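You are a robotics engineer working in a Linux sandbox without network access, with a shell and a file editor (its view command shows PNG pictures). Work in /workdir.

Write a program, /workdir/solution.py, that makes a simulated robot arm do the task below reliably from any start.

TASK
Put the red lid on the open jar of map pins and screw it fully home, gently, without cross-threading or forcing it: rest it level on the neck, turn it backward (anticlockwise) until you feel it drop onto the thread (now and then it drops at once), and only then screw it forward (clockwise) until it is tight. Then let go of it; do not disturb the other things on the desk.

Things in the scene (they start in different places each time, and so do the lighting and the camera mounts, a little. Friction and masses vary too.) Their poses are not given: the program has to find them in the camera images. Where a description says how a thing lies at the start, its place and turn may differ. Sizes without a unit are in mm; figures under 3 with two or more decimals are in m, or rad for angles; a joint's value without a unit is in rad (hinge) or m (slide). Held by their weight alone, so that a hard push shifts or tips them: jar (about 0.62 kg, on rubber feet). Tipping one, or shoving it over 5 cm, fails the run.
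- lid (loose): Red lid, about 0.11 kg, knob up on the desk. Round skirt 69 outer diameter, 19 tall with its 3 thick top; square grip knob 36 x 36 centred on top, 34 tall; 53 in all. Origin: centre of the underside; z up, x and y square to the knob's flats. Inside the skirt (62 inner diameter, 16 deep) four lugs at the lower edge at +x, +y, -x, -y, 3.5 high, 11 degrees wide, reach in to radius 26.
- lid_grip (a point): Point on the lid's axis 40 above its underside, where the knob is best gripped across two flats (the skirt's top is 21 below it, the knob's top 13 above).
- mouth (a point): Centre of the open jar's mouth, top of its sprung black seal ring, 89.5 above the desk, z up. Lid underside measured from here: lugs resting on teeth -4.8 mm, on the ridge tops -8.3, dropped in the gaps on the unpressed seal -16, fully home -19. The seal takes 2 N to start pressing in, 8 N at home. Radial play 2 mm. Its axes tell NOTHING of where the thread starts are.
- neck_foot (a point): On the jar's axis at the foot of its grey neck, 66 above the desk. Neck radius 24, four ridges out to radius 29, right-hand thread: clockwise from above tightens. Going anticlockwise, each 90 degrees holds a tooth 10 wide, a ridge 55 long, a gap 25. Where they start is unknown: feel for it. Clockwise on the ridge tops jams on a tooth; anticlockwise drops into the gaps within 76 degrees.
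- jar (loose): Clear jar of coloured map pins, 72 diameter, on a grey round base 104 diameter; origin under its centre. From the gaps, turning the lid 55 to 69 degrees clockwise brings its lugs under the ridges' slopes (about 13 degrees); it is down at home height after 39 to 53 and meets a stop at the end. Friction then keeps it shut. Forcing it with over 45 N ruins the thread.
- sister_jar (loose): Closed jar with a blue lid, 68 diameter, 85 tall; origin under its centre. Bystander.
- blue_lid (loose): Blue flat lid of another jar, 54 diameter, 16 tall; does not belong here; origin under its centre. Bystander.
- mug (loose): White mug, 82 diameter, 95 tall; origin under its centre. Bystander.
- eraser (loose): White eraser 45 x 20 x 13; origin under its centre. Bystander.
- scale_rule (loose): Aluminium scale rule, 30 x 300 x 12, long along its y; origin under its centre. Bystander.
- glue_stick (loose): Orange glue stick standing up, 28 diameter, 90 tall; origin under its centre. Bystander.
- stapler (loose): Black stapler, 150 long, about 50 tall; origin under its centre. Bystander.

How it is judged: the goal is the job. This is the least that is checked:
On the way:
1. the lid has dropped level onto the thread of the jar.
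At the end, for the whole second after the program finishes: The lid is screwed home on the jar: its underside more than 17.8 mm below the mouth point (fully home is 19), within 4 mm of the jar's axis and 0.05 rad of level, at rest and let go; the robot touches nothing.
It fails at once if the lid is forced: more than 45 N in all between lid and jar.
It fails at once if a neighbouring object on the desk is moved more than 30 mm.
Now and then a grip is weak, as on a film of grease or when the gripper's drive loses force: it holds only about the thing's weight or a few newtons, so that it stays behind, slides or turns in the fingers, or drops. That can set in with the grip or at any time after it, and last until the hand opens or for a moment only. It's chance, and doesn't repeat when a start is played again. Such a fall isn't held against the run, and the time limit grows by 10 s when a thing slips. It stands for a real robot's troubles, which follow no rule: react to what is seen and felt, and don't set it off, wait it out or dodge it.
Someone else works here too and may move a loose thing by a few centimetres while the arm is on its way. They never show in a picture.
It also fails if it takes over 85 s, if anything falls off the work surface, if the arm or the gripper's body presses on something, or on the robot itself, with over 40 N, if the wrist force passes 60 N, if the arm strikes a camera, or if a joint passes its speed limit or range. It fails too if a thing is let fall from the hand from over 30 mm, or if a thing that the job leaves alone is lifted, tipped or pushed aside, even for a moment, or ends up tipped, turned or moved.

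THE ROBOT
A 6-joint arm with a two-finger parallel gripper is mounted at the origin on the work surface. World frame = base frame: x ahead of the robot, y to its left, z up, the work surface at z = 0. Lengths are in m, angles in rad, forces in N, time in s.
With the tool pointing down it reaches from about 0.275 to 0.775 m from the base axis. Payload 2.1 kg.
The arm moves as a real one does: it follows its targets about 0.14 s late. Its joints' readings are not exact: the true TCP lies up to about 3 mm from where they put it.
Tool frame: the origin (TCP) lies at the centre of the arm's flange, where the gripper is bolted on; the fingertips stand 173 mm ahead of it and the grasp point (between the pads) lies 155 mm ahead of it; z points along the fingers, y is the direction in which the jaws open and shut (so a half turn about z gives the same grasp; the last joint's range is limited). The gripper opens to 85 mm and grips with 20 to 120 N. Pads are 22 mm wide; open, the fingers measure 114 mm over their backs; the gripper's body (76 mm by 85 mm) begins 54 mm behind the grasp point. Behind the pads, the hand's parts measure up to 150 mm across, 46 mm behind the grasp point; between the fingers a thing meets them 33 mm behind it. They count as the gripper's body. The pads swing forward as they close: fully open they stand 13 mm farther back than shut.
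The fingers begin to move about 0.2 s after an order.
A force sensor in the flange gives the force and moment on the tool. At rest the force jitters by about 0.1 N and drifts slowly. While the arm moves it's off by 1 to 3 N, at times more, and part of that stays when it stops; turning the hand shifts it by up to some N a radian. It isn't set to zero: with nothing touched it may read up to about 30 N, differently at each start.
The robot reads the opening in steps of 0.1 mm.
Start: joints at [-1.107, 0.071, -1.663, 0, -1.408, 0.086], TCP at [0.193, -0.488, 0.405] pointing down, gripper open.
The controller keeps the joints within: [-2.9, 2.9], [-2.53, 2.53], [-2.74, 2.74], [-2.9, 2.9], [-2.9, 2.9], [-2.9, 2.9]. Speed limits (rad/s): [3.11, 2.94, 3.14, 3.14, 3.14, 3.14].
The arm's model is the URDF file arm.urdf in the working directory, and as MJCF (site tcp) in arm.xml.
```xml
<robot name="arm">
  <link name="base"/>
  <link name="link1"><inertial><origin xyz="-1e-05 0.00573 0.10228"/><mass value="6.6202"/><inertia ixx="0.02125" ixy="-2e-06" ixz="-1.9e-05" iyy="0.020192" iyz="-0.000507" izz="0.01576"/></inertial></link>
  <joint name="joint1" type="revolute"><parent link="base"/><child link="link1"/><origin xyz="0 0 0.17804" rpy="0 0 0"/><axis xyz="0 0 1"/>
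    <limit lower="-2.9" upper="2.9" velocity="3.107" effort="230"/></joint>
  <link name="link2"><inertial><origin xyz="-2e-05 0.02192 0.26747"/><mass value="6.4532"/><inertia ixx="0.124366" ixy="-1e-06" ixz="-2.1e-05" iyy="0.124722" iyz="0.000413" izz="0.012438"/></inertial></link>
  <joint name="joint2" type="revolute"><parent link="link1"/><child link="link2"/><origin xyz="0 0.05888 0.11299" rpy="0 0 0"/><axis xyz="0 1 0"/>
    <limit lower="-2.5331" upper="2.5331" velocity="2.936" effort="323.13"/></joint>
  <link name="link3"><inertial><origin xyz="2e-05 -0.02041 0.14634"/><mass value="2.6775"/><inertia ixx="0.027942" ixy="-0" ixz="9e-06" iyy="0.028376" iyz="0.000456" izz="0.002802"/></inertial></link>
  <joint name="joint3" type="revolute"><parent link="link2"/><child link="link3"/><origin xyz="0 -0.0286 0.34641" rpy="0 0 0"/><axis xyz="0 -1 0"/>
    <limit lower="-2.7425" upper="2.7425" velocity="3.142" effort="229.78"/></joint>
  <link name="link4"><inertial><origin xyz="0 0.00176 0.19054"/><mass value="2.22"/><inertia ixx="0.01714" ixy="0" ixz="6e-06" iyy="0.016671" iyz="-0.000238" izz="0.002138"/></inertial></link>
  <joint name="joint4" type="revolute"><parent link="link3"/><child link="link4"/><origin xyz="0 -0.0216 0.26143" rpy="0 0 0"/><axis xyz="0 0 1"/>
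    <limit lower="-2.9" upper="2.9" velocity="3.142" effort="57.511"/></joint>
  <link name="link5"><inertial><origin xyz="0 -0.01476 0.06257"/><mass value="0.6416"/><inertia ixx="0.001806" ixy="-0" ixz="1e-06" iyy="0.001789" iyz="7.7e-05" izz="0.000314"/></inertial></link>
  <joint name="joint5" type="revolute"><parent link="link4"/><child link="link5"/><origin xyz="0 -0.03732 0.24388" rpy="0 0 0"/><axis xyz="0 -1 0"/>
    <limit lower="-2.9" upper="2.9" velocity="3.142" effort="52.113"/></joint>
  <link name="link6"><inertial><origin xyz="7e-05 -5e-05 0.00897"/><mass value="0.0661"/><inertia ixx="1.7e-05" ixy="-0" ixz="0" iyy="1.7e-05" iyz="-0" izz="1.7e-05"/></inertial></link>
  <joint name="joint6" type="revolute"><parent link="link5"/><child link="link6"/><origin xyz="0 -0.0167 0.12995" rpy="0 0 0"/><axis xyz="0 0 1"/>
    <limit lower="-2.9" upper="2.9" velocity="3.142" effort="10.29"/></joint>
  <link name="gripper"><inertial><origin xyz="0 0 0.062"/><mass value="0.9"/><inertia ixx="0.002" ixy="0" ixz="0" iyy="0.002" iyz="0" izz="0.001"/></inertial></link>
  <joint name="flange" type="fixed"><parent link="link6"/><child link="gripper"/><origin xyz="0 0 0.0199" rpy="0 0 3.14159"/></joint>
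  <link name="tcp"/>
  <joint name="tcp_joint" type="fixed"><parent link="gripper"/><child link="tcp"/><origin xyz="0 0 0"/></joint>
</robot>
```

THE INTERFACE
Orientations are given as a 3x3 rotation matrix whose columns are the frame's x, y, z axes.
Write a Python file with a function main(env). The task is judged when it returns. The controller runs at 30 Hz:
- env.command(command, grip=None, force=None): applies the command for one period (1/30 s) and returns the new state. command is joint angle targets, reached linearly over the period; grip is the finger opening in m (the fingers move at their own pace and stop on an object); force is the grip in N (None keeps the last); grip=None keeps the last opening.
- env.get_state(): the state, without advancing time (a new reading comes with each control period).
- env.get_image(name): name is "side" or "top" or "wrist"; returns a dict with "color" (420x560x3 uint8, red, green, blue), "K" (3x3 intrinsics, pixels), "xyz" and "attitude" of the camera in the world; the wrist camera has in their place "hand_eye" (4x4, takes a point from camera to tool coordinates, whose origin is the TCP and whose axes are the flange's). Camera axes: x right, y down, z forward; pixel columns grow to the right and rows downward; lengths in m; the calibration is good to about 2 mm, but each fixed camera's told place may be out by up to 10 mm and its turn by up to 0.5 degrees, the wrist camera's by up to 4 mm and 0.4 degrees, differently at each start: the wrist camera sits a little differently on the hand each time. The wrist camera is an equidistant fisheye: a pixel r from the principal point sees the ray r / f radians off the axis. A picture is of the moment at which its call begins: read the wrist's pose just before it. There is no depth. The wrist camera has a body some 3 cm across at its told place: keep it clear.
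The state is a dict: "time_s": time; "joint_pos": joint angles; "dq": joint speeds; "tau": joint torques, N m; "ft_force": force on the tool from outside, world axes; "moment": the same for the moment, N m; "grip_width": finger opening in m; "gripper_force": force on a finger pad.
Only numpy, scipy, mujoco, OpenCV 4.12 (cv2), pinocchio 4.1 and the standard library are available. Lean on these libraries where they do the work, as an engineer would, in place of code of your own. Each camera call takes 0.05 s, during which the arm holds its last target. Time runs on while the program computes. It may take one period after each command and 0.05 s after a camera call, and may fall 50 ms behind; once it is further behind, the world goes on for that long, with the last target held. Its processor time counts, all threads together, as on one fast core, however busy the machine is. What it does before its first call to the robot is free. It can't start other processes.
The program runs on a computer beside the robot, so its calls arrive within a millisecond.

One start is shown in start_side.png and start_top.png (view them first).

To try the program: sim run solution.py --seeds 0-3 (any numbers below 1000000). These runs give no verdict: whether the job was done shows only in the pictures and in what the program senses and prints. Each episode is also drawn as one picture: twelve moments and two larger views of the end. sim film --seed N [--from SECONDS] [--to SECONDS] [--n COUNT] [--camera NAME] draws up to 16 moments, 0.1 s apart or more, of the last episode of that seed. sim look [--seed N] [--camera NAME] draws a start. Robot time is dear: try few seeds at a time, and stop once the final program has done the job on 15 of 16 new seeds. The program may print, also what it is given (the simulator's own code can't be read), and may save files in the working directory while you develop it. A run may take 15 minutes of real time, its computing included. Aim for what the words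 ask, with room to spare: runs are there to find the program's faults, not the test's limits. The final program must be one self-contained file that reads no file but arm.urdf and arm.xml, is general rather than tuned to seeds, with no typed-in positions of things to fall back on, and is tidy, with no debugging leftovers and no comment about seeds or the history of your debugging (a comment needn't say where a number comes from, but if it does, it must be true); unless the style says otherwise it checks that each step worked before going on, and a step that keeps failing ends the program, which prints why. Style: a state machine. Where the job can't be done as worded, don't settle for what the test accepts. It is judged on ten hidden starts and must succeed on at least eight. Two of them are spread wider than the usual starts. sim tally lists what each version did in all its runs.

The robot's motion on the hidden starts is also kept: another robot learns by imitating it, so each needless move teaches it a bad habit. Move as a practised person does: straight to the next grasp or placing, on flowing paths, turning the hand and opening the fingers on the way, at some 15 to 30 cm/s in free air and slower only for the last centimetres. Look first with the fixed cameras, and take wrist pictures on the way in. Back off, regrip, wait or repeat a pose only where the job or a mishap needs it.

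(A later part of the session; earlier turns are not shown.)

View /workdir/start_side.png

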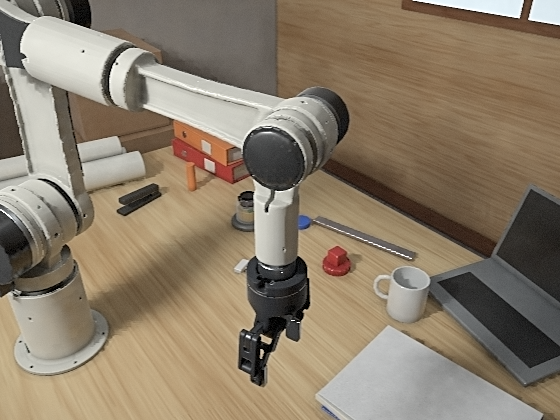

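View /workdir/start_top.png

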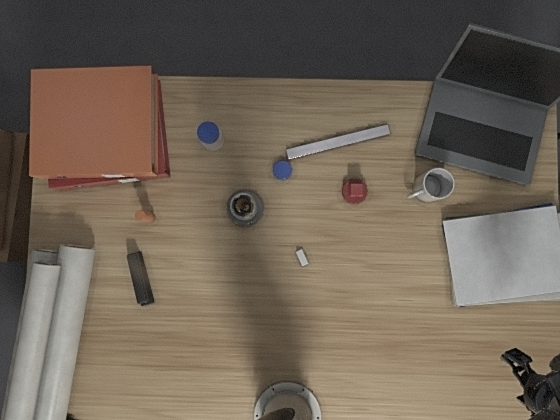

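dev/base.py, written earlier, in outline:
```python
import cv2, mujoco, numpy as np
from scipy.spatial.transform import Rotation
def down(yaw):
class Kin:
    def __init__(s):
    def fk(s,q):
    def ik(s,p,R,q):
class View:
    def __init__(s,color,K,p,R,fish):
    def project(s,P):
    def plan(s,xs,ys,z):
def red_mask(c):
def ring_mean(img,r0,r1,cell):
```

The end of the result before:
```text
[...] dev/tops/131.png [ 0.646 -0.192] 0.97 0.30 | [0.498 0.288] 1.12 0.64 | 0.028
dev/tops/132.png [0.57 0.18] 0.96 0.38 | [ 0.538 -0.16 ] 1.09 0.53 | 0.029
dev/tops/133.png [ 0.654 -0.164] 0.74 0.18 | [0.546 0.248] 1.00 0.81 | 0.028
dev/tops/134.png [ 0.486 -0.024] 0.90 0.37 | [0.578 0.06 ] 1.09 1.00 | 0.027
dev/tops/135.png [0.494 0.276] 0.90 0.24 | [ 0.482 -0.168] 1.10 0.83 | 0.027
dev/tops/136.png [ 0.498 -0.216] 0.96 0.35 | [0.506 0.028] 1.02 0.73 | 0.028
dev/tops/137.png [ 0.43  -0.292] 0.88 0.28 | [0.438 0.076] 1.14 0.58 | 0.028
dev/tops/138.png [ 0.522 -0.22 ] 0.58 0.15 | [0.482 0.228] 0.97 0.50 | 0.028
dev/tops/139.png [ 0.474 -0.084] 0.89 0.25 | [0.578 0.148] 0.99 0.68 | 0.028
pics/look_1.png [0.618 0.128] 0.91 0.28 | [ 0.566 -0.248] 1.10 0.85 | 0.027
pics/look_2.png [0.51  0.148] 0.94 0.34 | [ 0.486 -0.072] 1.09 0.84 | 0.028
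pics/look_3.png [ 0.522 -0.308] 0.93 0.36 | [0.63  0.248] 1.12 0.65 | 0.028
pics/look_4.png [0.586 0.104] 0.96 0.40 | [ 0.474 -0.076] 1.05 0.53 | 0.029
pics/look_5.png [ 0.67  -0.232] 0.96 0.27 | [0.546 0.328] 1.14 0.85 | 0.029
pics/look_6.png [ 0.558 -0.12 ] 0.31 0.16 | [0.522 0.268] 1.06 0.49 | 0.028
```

```bash
cd /workdir; cat > dev/p1.py <<'E'
import sys,pickle,time
exec(open('dev/base.py').read())
def main(env):
    K=Kin(); s=env.get_state(); q=s['joint_pos'].copy()
    t=env.get_image('top'); (lid,_,_),(jar,_,_)=survey(View(t['color'],t['K'],t['xyz'],t['attitude'],False))
    p,R=K.fk(q); cur=np.r_[p,np.arctan2(R[1,0],R[0,0])]; print(cur,lid,jar)
    log=[];ims=[]
    def shot():
        s=env.get_state(); ims.append((s,env.get_image('wrist')))
    def go(g,T,every=0):
        nonlocal cur,q
        g=np.array(g);n=int(T*30)
        for i in range(1,n+1):
            u=i/n; x=cur+(g-cur)*(10*u**3-15*u**4+6*u**5)
            q=K.ik(x[:3],down(x[3]),q); s=env.command(q); log.append((x,q,s))
            if every and i%every==0: shot()
        cur=g
    y=cur[3]
    for yy in (0,np.pi,-np.pi/2,np.pi/2):
        print(yy,K.ik(np.r_[lid,.3],down(yy),q))
    y=np.pi/2 if jar[1]>lid[1] else -np.pi/2
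    y=cur[3]+(y-cur[3]+np.pi)%(2*np.pi)-np.pi
    if abs(y-cur[3]-1.2)>2.5: y+=2*np.pi
    d=np.array([np.cos(y),np.sin(y)])
    go([*lid,.36,y],3,15); go(cur,.4); shot()
    go([*lid,.26,y],1,10); go(cur,.4); shot()
    go([*lid,.33,y],.7)
    go([*(jar-.08*d),.31,y],1.5,15); go(cur,.4); shot()
    go([*(jar-.0*d),.31,y],1,15); go(cur,.4); shot()
    go([*(jar-.0*d),.31,y+.8],1.5,0); go(cur,.6); shot()
    pickle.dump((log,ims,t),open(f'dev/p1_{time.time_ns()}.pkl','wb'))
E
sim run dev/p1.py --seeds 6; sim run dev/p1.py --seeds 3;  python3 -c "
import cv2,numpy as np,pickle,glob
for k,f in enumerate(sorted(glob.glob('dev/p1_*.pkl'))):
  log,ims,t=pickle.load(open(f,'rb'));print(len(ims))
  I=[ims[i][1]['color'][...,::-1] for i in (2,3,6,10,11,12,14,17,18)]
  cv2.imwrite(f'/tmp/a{k}.png',np.vstack([np.hstack(I[k*3:k*3+3]) for k in range(3)]))"
```

View /tmp/a0.png

View /tmp/a1.png

```text
seed 6: ran (13.2 s)
  peaks (forces smoothed over 0.04 s; joint_speed as a share of its limit): {'wrist_N': 1.55, 'joint_speed': 0.33}
  printed:
    [ 0.19316234 -0.48810083  0.40426724 -1.19401788] [ 0.574 -0.144] [0.522 0.24 ]
    0 [-1.69108014e-01  3.34213712e-01 -1.57638995e+00  9.19207388e-07
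     -1.23098733e+00 -1.69107518e-01]
    3.141592653589793 [-1.69107728e-01  3.34214238e-01 -1.57638928e+00 -3.95297255e-07
     -1.23098890e+00  2.97248800e+00]
    -1.5707963267948966 [-1.69107745e-01  3.34213975e-01 -1.57638921e+00 -3.40850340e-07
     -1.23098945e+00  1.40169157e+00]
    1.5707963267948966 [-1.69107794e-01  3.34214362e-01 -1.57638924e+00 -8.54205849e-11
     -1.23098905e+00 -1.73990147e+00]
seed 6 drawn, picture: /workdir/pics/film_3_6.png
1 run
seed 3: ran (13.2 s)
  peaks (forces smoothed over 0.04 s; joint_speed as a share of its limit): {'wrist_N': 2.52, 'joint_speed': 0.4}; upsets: ['lid was moved 25 mm at 1.7 s']
  printed:
    [ 0.19316672 -0.48810116  0.40426372 -1.19400629] [ 0.522 -0.308] [0.606 0.256]
    0 [-4.58185502e-01  3.73337923e-01 -1.52742787e+00 -2.23051999e-08
     -1.24082721e+00 -4.58182004e-01]
    3.141592653589793 [-4.58185422e-01  3.73340807e-01 -1.52742426e+00 -3.61790169e-07
     -1.24083500e+00  2.68341000e+00]
    -1.5707963267948966 [-4.58185517e-01  3.73340500e-01 -1.52742461e+00  3.88835330e-08
     -1.24083419e+00  1.11261303e+00]
    1.5707963267948966 [-4.58185517e-01  3.73337767e-01 -1.52742806e+00  3.81301753e-08
     -1.24082679e+00 -2.02897920e+00]
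seed 3 drawn, picture: /workdir/pics/film_4_3.png
1 run
19
19
```

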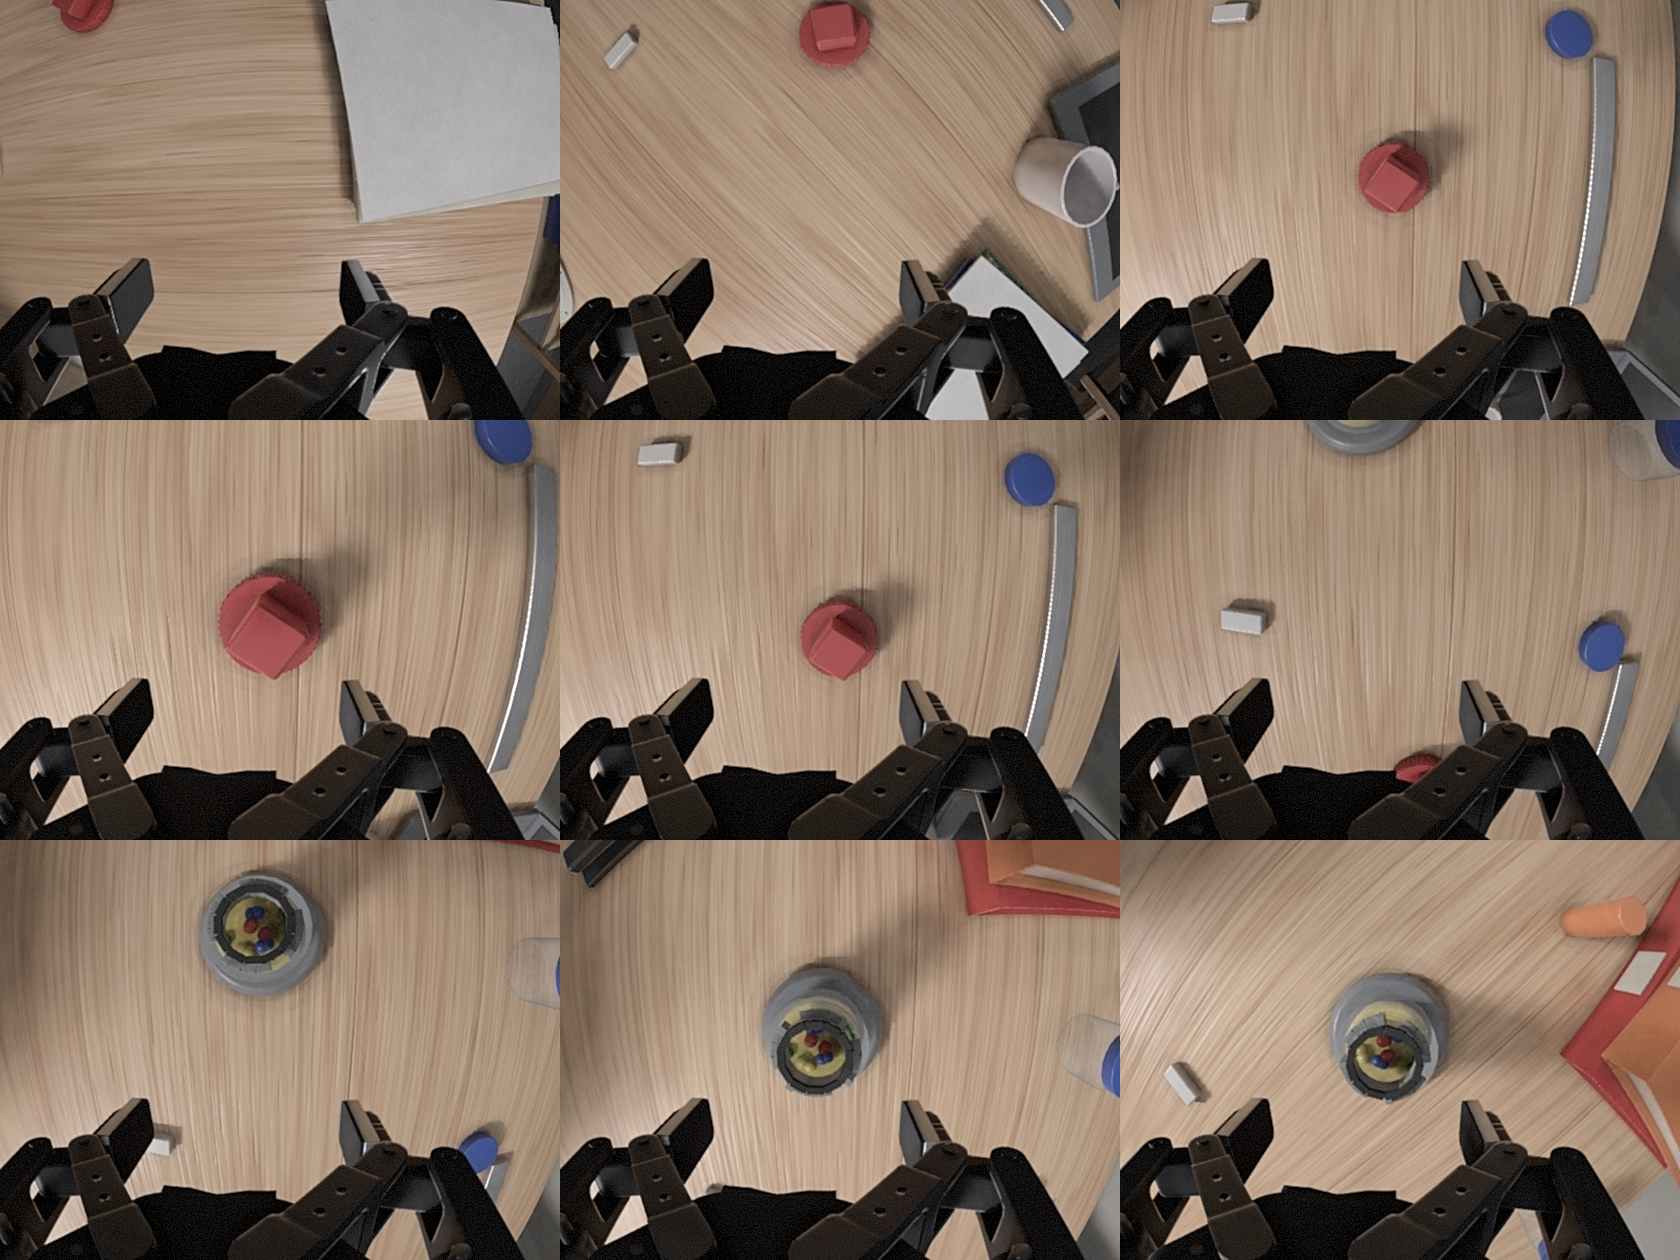

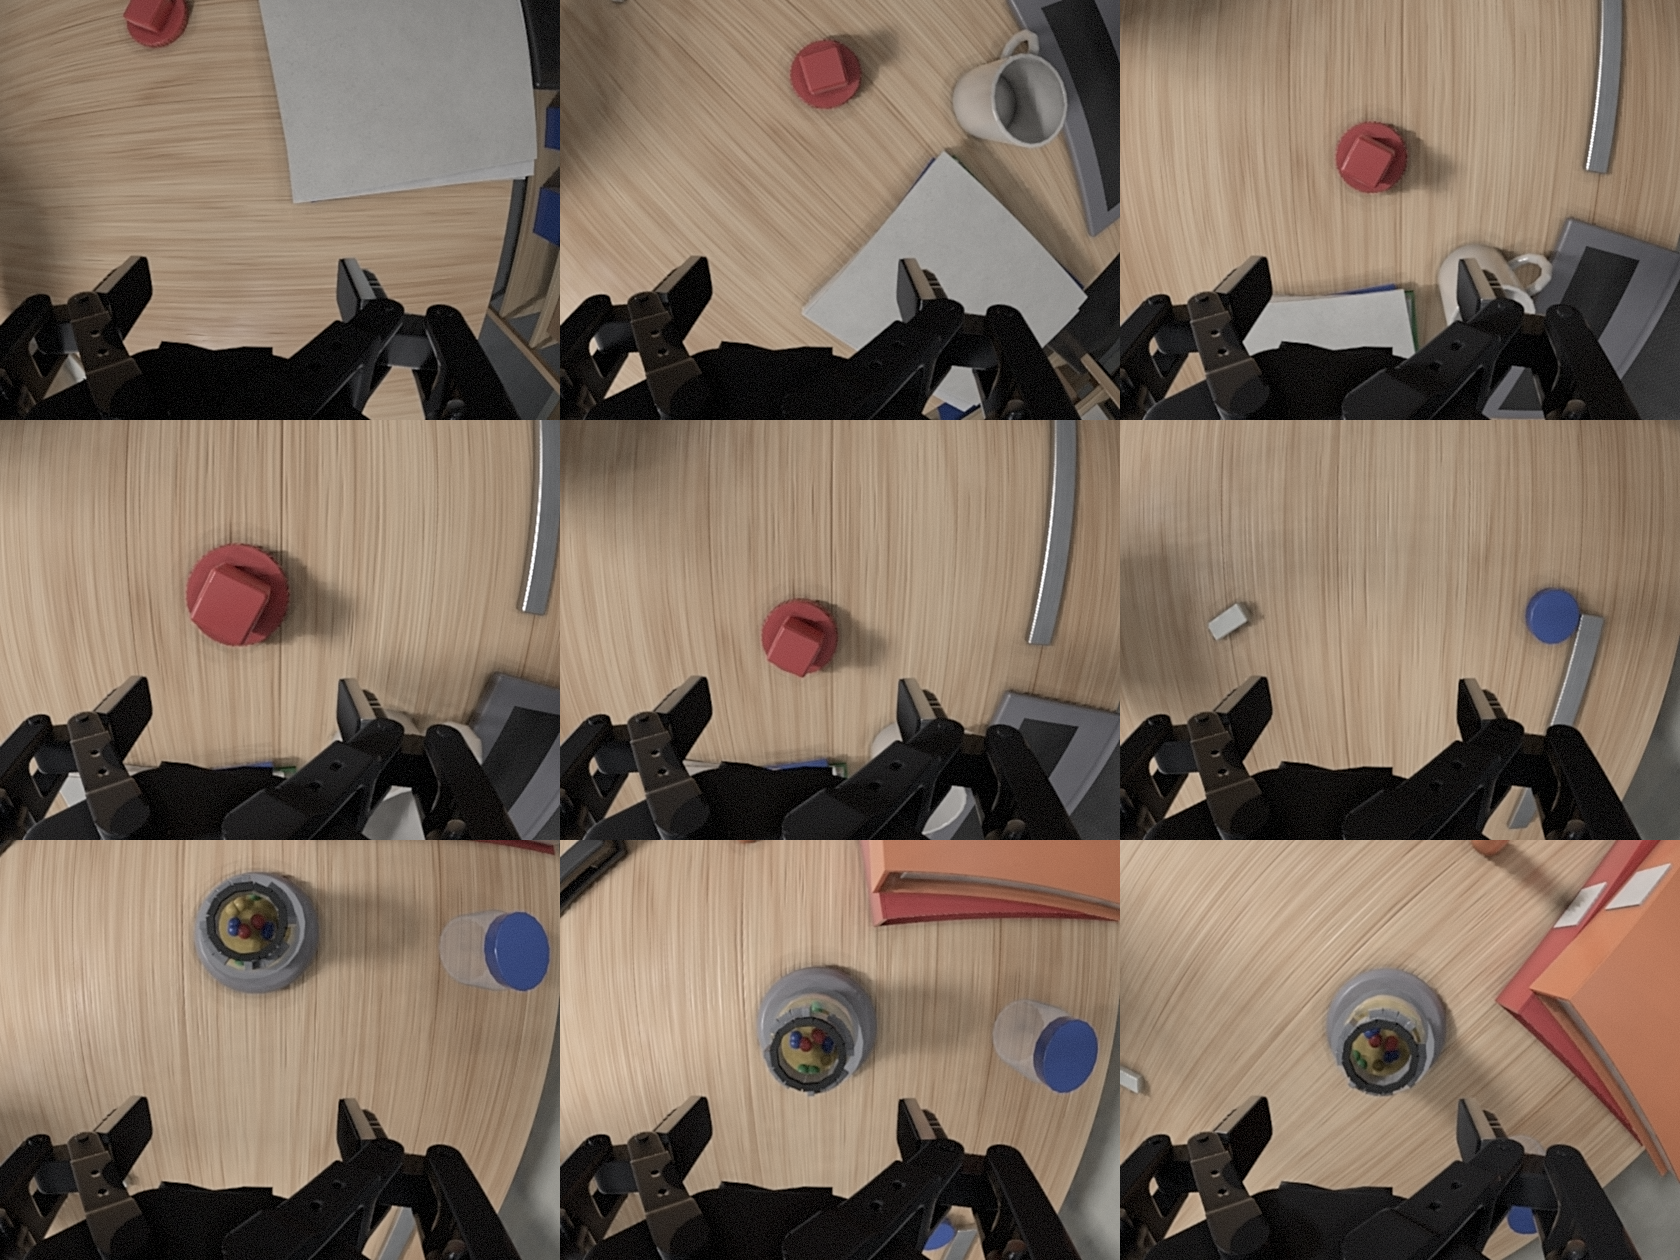

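```bash
cd /workdir; cat > dev/plot.py <<'E'
import cv2,numpy as np
COL=[(0,0,220),(0,150,0),(220,0,0),(0,0,0),(200,0,200),(0,160,200)]
def plot(t,rows,fn,W=1500,H=170,marks=()):
    out=[];t=np.asarray(t)
    X=lambda t:(60+(t-t0)/(t1-t0)*(W-70))
    t0,t1=t[0],t[-1]
    for name,Y in rows:
        Y=np.asarray(Y,float).reshape(len(t),-1); im=np.full((H,W,3),255,np.uint8); lo,hi=np.nanmin(Y),np.nanmax(Y)+1e-9
        for f in np.linspace(0,1,5):
            y=int(H-15-f*(H-25)); cv2.line(im,(60,y),(W,y),(225,)*3); cv2.putText(im,f'{lo+f*(hi-lo):.4g}',(0,y+3),0,.38,(0,0,0))
        for s in range(int(t0)+1,int(t1)+1):
            cv2.line(im,(int(X(s)),0),(int(X(s)),H),(225,)*3); cv2.putText(im,str(s),(int(X(s)),H-2),0,.38,(0,0,0))
        for s,n in marks:
            if t0<=s<=t1:
                cv2.line(im,(int(X(s)),0),(int(X(s)),H),(0,200,255))
                if not out: cv2.putText(im,n,(int(X(s)),30),0,.4,(0,0,0))
        for k in range(Y.shape[1]):
            cv2.polylines(im,[np.c_[X(t),H-15-(Y[:,k]-lo)/(hi-lo)*(H-25)].astype(np.int32)],False,COL[k],1,cv2.LINE_AA)
        cv2.putText(im,name,(70,14),0,.5,(0,0,0)); out.append(im)
    cv2.imwrite(fn,np.vstack(out))
E
cat > dev/t2.py <<'E'
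import sys,glob,pickle,time; sys.path.insert(0,'dev')
from base import *; from plot import plot
K=Kin();rows=[];Z=[]
for f in sorted(glob.glob('dev/p1_*.pkl')):
    log,ims,top=pickle.load(open(f,'rb'))
    t=[s['time_s'] for x,q,s in log]
    P=np.array([K.fk(s['joint_pos'])[0] for x,q,s in log]); X=np.array([x for x,q,s in log])
    Xd=np.array([np.interp(np.array(t)-.14,t,X[:,k]) for k in range(3)]).T
    rows+=[('x',X),('err',(P-Xd)*1e3),('F',[s['ft_force']-log[0][2]['ft_force'] for x,q,s in log]),('M',[s['moment']-log[0][2]['moment'] for x,q,s in log])]
    print(P[-1]-X[-1,:3], np.std(P[-6:],0))
    c=lambda i,x,y:cv2.resize(ims[i][1]['color'][y-75:y+75,x-75:x+75,::-1],None,fx=4,fy=4,interpolation=cv2.INTER_CUBIC)
    Z.append(np.hstack([c(10,255,190),c(14,260,90),c(17,260,190)]))
    print(ims[10][1]['color'][190,200:300:8].tolist())
plot(t,rows,'/tmp/p.png');cv2.imwrite('/tmp/a.png',np.vstack(Z))
E
python3 dev/t2.py
```

View /tmp/a.png

View /tmp/p.png

```text
[ 8.62257408e-06 -3.01078540e-05  1.53595828e-05] [1.51622935e-06 1.27676070e-06 1.84175054e-06]
[[180, 153, 132], [174, 146, 126], [152, 125, 106], [164, 83, 83], [157, 75, 75], [152, 74, 74], [142, 74, 71], [145, 61, 59], [132, 63, 62], [111, 49, 47], [94, 35, 32], [73, 23, 22], [68, 26, 26]]
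[-1.93247896e-05  2.67685463e-05  1.61593055e-05] [7.10156574e-06 1.61858321e-05 2.73839242e-06]
[[156, 76, 76], [157, 76, 76], [156, 74, 75], [153, 71, 72], [152, 70, 70], [150, 68, 69], [146, 64, 65], [149, 74, 74], [55, 17, 17], [69, 26, 26], [78, 32, 33], [73, 56, 46], [99, 84, 69]]
```

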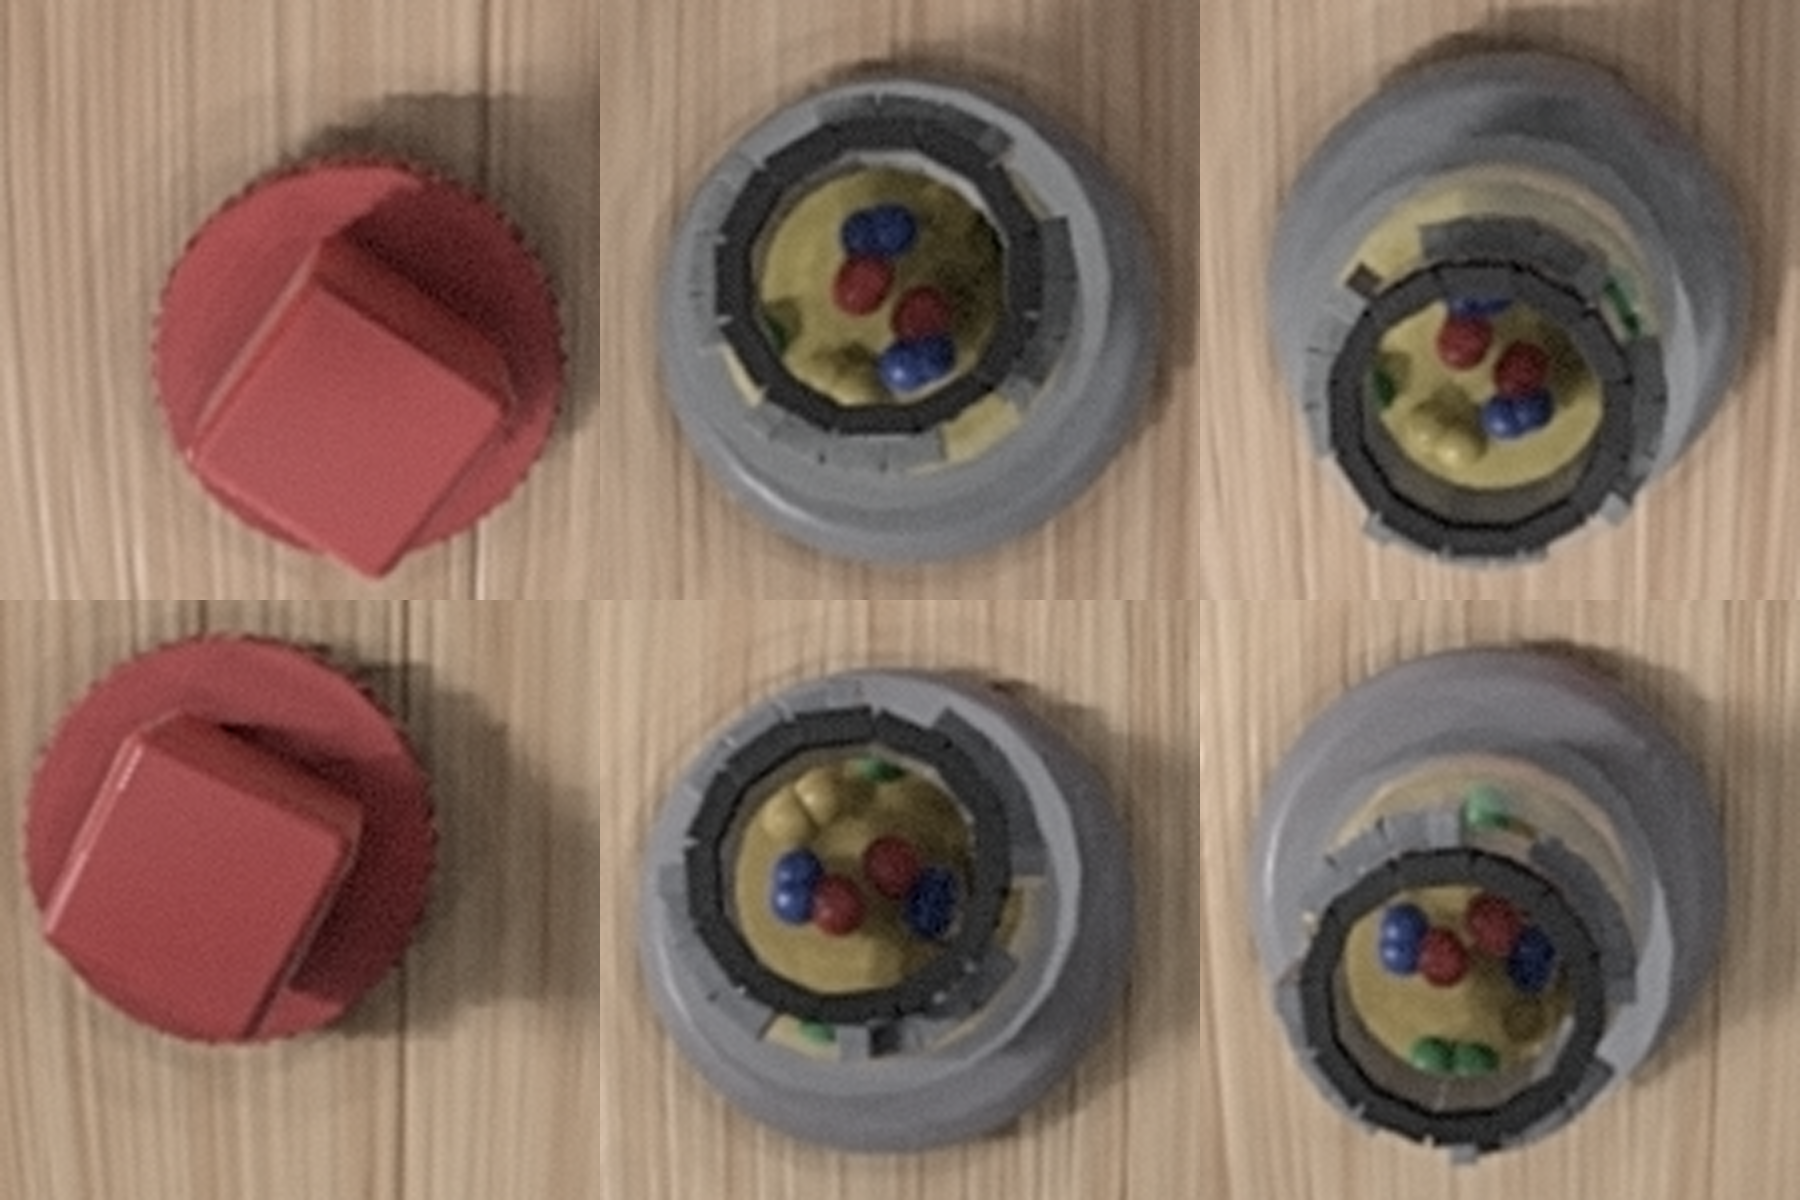

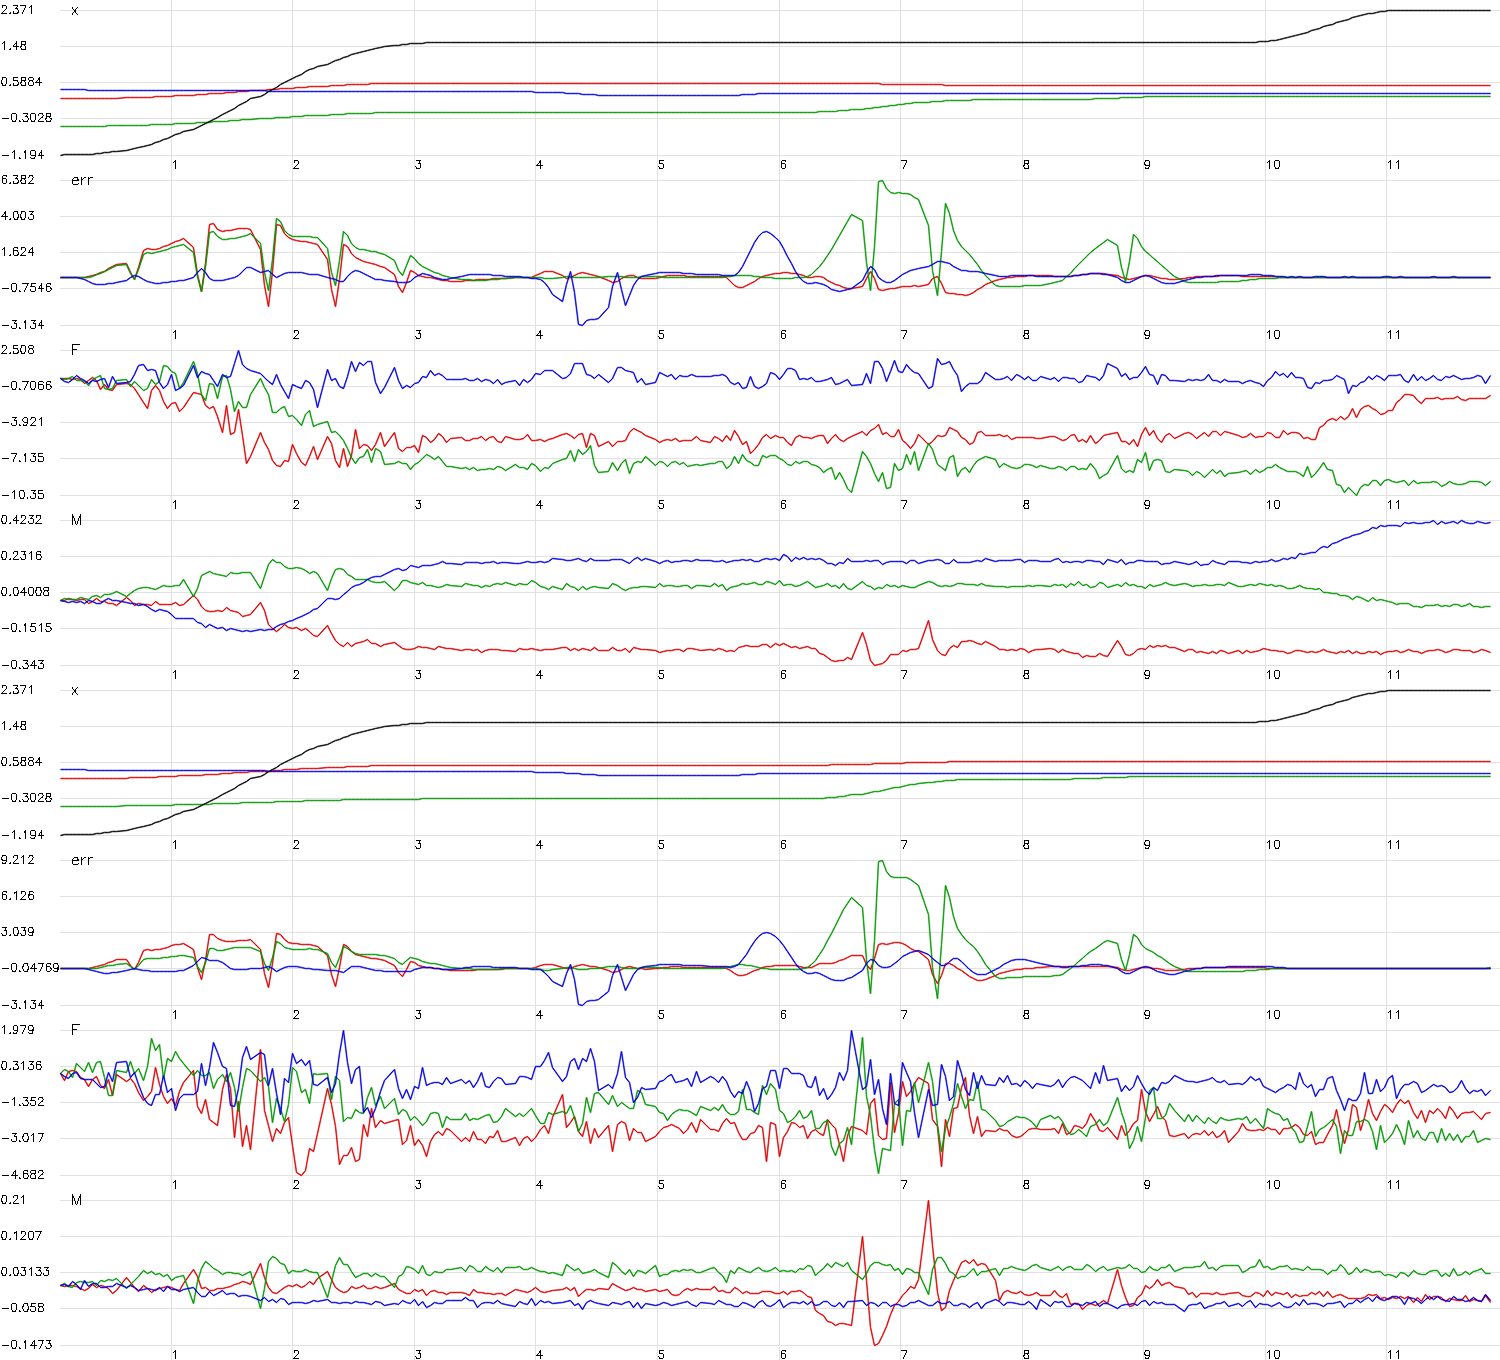

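```bash
cd /workdir; cat > dev/vis.py <<'E'
from scipy.optimize import least_squares
from scipy.ndimage import map_coordinates
SKIRT_R,SKIRT_H,KNOB_HALF,LID_H=.0345,.019,.018,.053
MOUTH_Z=.0895;SEAL_R=(.019,.024)
def rays(v,px):
    d=(px-v.K[:2,2])/v.K[0,0]; a=np.linalg.norm(d,axis=1,keepdims=True)
    return np.hstack([d*np.sinc(a/np.pi),np.cos(a)])@v.R.T
def redness(c):
    r,g,b=cv2.split(cv2.GaussianBlur(c,(3,3),0).astype(np.float32))
    e=r-2*g+b
    return e, e>.27*r+5, r
def outline(v,guess):
    e,m,r=redness(v.color)
    cs,_=cv2.findContours(cv2.morphologyEx(m.astype(np.uint8),cv2.MORPH_OPEN,np.ones((3,3))),cv2.RETR_EXTERNAL,cv2.CHAIN_APPROX_NONE)
    px=v.project(guess+[0,0,.025])
    cs=[c[:,0].astype(float) for c in cs if cv2.contourArea(c)>1000]
    if not cs: return None
    c=min(cs,key=lambda c:np.linalg.norm(c.mean(0)-px))
    t=np.roll(c,-4,0)-np.roll(c,4,0); n=np.c_[-t[:,1],t[:,0]]/np.maximum(np.linalg.norm(t,axis=1),1e-6)[:,None]
    c,n=c[::2],n[::2]
    s=np.arange(-3,4.1,.5); P=c[:,None]+n[:,None]*s[:,None]
    prof=map_coordinates(e,[P[...,1],P[...,0]],order=1)
    w=np.maximum(-np.diff(prof,axis=1),0)**2+1e-9
    c=c+n*((w@(s[1:]-.25))/w.sum(1))[:,None]
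    o=c+4*n
    ok=map_coordinates(r,[o[:,1],o[:,0]],order=1)>45
    return c[ok]
def gap(pose,eye,d):
    R=Rotation.from_euler('ZYX',pose[3:6]).as_matrix()
    o=(eye-pose[:3])@R; d=d@R; k=d[:,:2]/d[:,2:]
    a=o[:2]-k*o[2]
    z=np.clip(-(a*k).sum(1)/((k*k).sum(1)+1e-12),0,SKIRT_H)
    sk=np.linalg.norm(a+k*z[:,None],axis=1)-SKIRT_R
    kn=np.abs(a+k*np.linspace(SKIRT_H,LID_H,12)[:,None,None]).max(2).min(0)-KNOB_HALF
    return np.minimum(sk,kn)
def knob_yaw(v,p):
    a=np.arange(-.03,.0301,.0005)
    im=cv2.GaussianBlur(np.log(v.plan(p[0]+a,p[1]+a,p[2]+LID_H).astype(np.float32).sum(2)+30),(0,0),1.5)
    gx,gy=np.gradient(im); g=gx+1j*gy; m=np.abs(g); u=g/(m+1e-9)
    pos=(a[:,None]+1j*a)*np.conj(u)
    w=np.minimum(m,.03)*(np.abs(np.abs(pos.real)-KNOB_HALF+.001)<.003)*(np.abs(pos.imag)<.014)
    z=(w*u**4).sum(); 
    for _ in range(3):
        w2=w*(np.real(u**4*np.conj(z))/abs(z)>.7); z=(w2*u**4).sum()
    return np.angle(z)/4, w2.sum()/w.sum()
def fit_lid(v,guess):
    c=outline(v,guess)
    if c is None: return None
    d=rays(v,c); m=d.mean(0); p=v.p+m*(guess[2]+.02-v.p[2])/m[2]-[0,0,.02]
    for _ in range(2):
        yaw,qy=knob_yaw(v,p)
        r=least_squares(lambda x:gap(np.r_[x,yaw,0,0],v.p,d),p,loss='cauchy',f_scale=.0005,x_scale=.001,max_nfev=15,xtol=1e-5,gtol=None); p=r.x
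    return p,yaw,qy,np.mean(np.abs(r.fun)<.001),len(c)
def fit_seal(v,guess):
    cell=.001;a=np.arange(-.08,.0801,cell)
    im=v.plan(guess[0]+a,guess[1]+a,guess[2])
    L=cv2.GaussianBlur(np.log(im.max(2).astype(np.float32)+10),(0,0),.8)
    gx,gy=np.gradient(L); m=np.hypot(gx,gy)+.04
    k=np.arange(-27,28)*cell; X,Y=np.meshgrid(k,k,indexing='ij'); r=np.hypot(X,Y)+1e-9
    w=np.exp(-((r-SEAL_R[1])/cell)**2)-.5*np.exp(-((r-SEAL_R[0])/cell)**2); w/=np.abs(w).sum()
    S=cv2.filter2D(gx/m,-1,w*X/r)+cv2.filter2D(gy/m,-1,w*Y/r)
    i,j=np.unravel_index(S.argmax(),S.shape); c=guess+[a[i],a[j],0]
    th=np.linspace(0,2*np.pi,120,endpoint=False); u=np.c_[np.cos(th),np.sin(th),0*th]
    G=cv2.GaussianBlur(v.color.max(2).astype(np.float32),(0,0),.7)
    out=[]
    for r0,sg in ((SEAL_R[1],1),(SEAL_R[0],-1)):
        rr=r0+np.arange(-.0025,.00251,.0001)
        px=v.project(c+u[:,None]*rr[:,None]); pr=np.log(map_coordinates(G,[px[...,1],px[...,0]],order=1)+10)
        g=sg*(pr[:,8:]-pr[:,:-8]); e=(u*rr[4:-4][g.argmax(1)][:,None])[g.max(1)>.06,:2]
        if len(e)<20: return None
        f=least_squares(lambda x:np.linalg.norm(e-x[:2],axis=1)-x[2],[0,0,r0],loss='cauchy',f_scale=.0004,x_scale=.001,gtol=None)
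        out.append((np.r_[c[:2]+f.x[:2],f.x[2]]*1e3,(np.abs(f.fun)<.0007).sum()))
    return round(S.max(),2),out
E
cat > dev/t3.py <<'E'
import sys,glob,pickle,time; sys.path.insert(0,'dev')
exec(open('dev/base.py').read());exec(open('dev/vis.py').read())
np.set_printoptions(precision=2,suppress=True,linewidth=200,legacy='1.25')
K=Kin()
for f in sorted(glob.glob('dev/p1_*.pkl')):
    log,ims,t=pickle.load(open(f,'rb'))
    (lid,_,_),(jar,_,_)=survey(View(t['color'],t['K'],t['xyz'],t['attitude'],False))
    for i,(s,im) in enumerate(ims):
        p,R=K.fk(s['joint_pos']); H=im['hand_eye']; v=View(im['color'],im['K'],p+R@H[:3,3],R@H[:3,:3],True)
        t0=time.time()
        if i<12:
            o=fit_lid(v,np.r_[lid,0])
            if o: print(i,p*1e3,o[0]*1e3,np.degrees(o[1]).round(1),np.array(o[2:]),round(time.time()-t0,3))
        else: print(i,p*1e3,fit_seal(v,np.r_[jar,MOUTH_Z]),round(time.time()-t0,3))
    print(np.array([[s['time_s'],s['dq'][0],(q[0]-log[i+189][1][0])*30] for i,(x,q,s) in enumerate(log[190:205])]).T)
E
python3 dev/t3.py
```

```text
2 [ 353.59 -343.14  386.63] [ 589.44 -130.33   -3.4 ] -37.7 [ 0.72  0.93 42.  ] 0.024
3 [ 468.14 -238.95  372.7 ] [ 586.34 -132.98   -2.46] -34.6 [ 0.77  0.94 82.  ] 0.016
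4 [ 548.49 -166.13  362.85] [ 584.78 -133.05   -0.66] -35.9 [  0.77   1.   100.  ] 0.015
5 [ 573.38 -144.37  359.94] [ 584.64 -133.04   -1.62] -34.8 [ 0.77  0.98 99.  ] 0.015
6 [ 573.94 -144.07  360.06] [ 584.55 -133.2    -2.2 ] -34.8 [ 0.79  1.   99.  ] 0.014
7 [ 574.35 -144.05  353.56] [ 584.51 -133.37   -2.41] -35.1 [  0.8   1.  102. ] 0.013
8 [ 574.05 -144.    302.31] [ 584.46 -133.86   -2.27] -35.8 [  0.83   0.99 121.  ] 0.013
9 [ 573.89 -143.96  262.36] [ 584.35 -134.15   -2.05] -34.9 [  0.78   0.91 142.  ] 0.016
10 [ 574.05 -143.99  260.18] [ 584.39 -133.99   -1.72] -35.4 [  0.77   0.87 143.  ] 0.016
11 [ 568.38 -111.46  327.41] [ 584.14 -135.3    -5.88] -34.7 [  0.72   0.89 106.  ] 0.017
12 [540.38  54.28 317.87] (0.16, [(array([530.73, 207.4 ,  24.23]), 25), (array([534.31, 215.86,  26.21]), 30)]) 0.02
13 [521.87 157.92 310.38] (0.75, [(array([525.2 , 248.98,  23.6 ]), 102), (array([525.58, 248.59,  18.86]), 110)]) 0.016
14 [522.11 159.47 310.06] (0.76, [(array([525.26, 249.03,  23.62]), 106), (array([525.56, 248.63,  18.89]), 108)]) 0.017
15 [522.2  182.56 310.18] (0.75, [(array([525.07, 248.91,  23.67]), 107), (array([525.49, 249.08,  18.76]), 111)]) 0.016
16 [521.87 238.27 309.57] (0.65, [(array([524.68, 249.02,  23.75]), 115), (array([524.81, 249.42,  18.59]), 85)]) 0.017
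17 [522.1  239.71 310.12] (0.65, [(array([524.64, 248.93,  23.72]), 117), (array([524.73, 249.34,  18.49]), 87)]) 0.016
18 [522.01 239.97 310.02] (0.68, [(array([523.98, 249.73,  23.71]), 98), (array([523.44, 250.43,  18.64]), 82)]) 0.018
[[7.02 7.05 7.08 7.12 7.15 7.23 7.27 7.3  7.33 7.37 7.4  7.43 7.47 7.5  7.53]
 [0.7  0.7  0.7  0.68 0.67 0.5  0.4  0.37 0.39 0.4  0.41 0.4  0.37 0.33 0.28]
 [0.69 0.67 0.64 0.61 0.58 0.54 0.5  0.46 0.41 0.36 0.31 0.26 0.22 0.17 0.13]]
0 [ 198.61 -485.17  403.27] [ 543.75 -286.52  -15.49] -37.9 [ 0.43  0.79 43.  ] 0.022
1 [ 243.3  -460.72  397.58] [ 537.36 -290.53  -12.56] -28.7 [ 0.8   0.73 67.  ] 0.016
2 [ 331.38 -411.92  385.92] [ 531.98 -290.56  -19.26] -28.8 [ 0.74  0.93 56.  ] 0.016
3 [ 430.63 -357.45  372.46] [ 512.16 -276.73   -2.18] -28.5 [ 0.83  1.   98.  ] 0.012
4 [ 500.05 -319.32  362.8 ] [ 511.22 -276.47   -2.29] -28.6 [  0.8   1.  101. ] 0.015
5 [ 521.5  -308.1   359.97] [ 510.77 -276.57   -3.18] -28.6 [ 0.79  1.   99.  ] 0.014
6 [ 521.94 -308.05  360.04] [ 510.83 -276.51   -2.99] -28.5 [  0.8   1.  100. ] 0.014
7 [ 522.32 -308.14  353.57] [ 510.72 -276.63   -3.07] -28.2 [  0.77   1.   102.  ] 0.013
8 [ 522.05 -308.01  302.3 ] [ 510.64 -276.87   -2.67] -28.8 [  0.82   1.   121.  ] 0.017
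9 [ 521.91 -307.94  262.36] [ 510.43 -277.14   -2.74] -29.2 [  0.81   0.98 144.  ] 0.015
10 [ 522.05 -308.    260.19] [ 510.43 -277.18   -2.69] -28.7 [  0.83   0.98 144.  ] 0.015
11 [ 530.94 -256.71  327.34] [ 509.86 -277.21   -4.62] -28.7 [  0.82   0.73 106.  ] 0.02
12 [576.83   6.63 318.8 ] None 0.012
13 [604.43 172.87 309.61] (0.7, [(array([604.83, 266.41,  23.51]), 113), (array([605.12, 265.86,  18.67]), 109)]) 0.015
14 [606.06 175.31 310.37] (0.69, [(array([604.81, 266.37,  23.51]), 113), (array([605.06, 265.95,  18.59]), 105)]) 0.016
15 [606.12 198.47 310.2 ] (0.72, [(array([604.6 , 266.48,  23.5 ]), 110), (array([604.92, 266.14,  18.58]), 95)]) 0.015
16 [605.83 254.37 309.5 ] (0.72, [(array([604.16, 266.88,  23.49]), 108), (array([604.43, 267.2 ,  18.52]), 94)]) 0.017
17 [606.06 255.74 310.11] (0.71, [(array([604.15, 266.88,  23.51]), 104), (array([604.37, 267.14,  18.41]), 98)]) 0.016
18 [605.98 256.03 310.02] (0.75, [(array([603.2 , 266.67,  23.44]), 112), (array([603.07, 266.88,  18.35]), 106)]) 0.017
[[7.02 7.05 7.08 7.12 7.15 7.23 7.27 7.3  7.33 7.37 7.4  7.43 7.47 7.5  7.53]
 [1.07 1.06 1.04 1.01 0.97 0.7  0.55 0.51 0.52 0.54 0.54 0.51 0.47 0.42 0.36]
 [1.   0.96 0.91 0.86 0.8  0.73 0.66 0.6  0.53 0.46 0.39 0.33 0.27 0.21 0.16]]
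```

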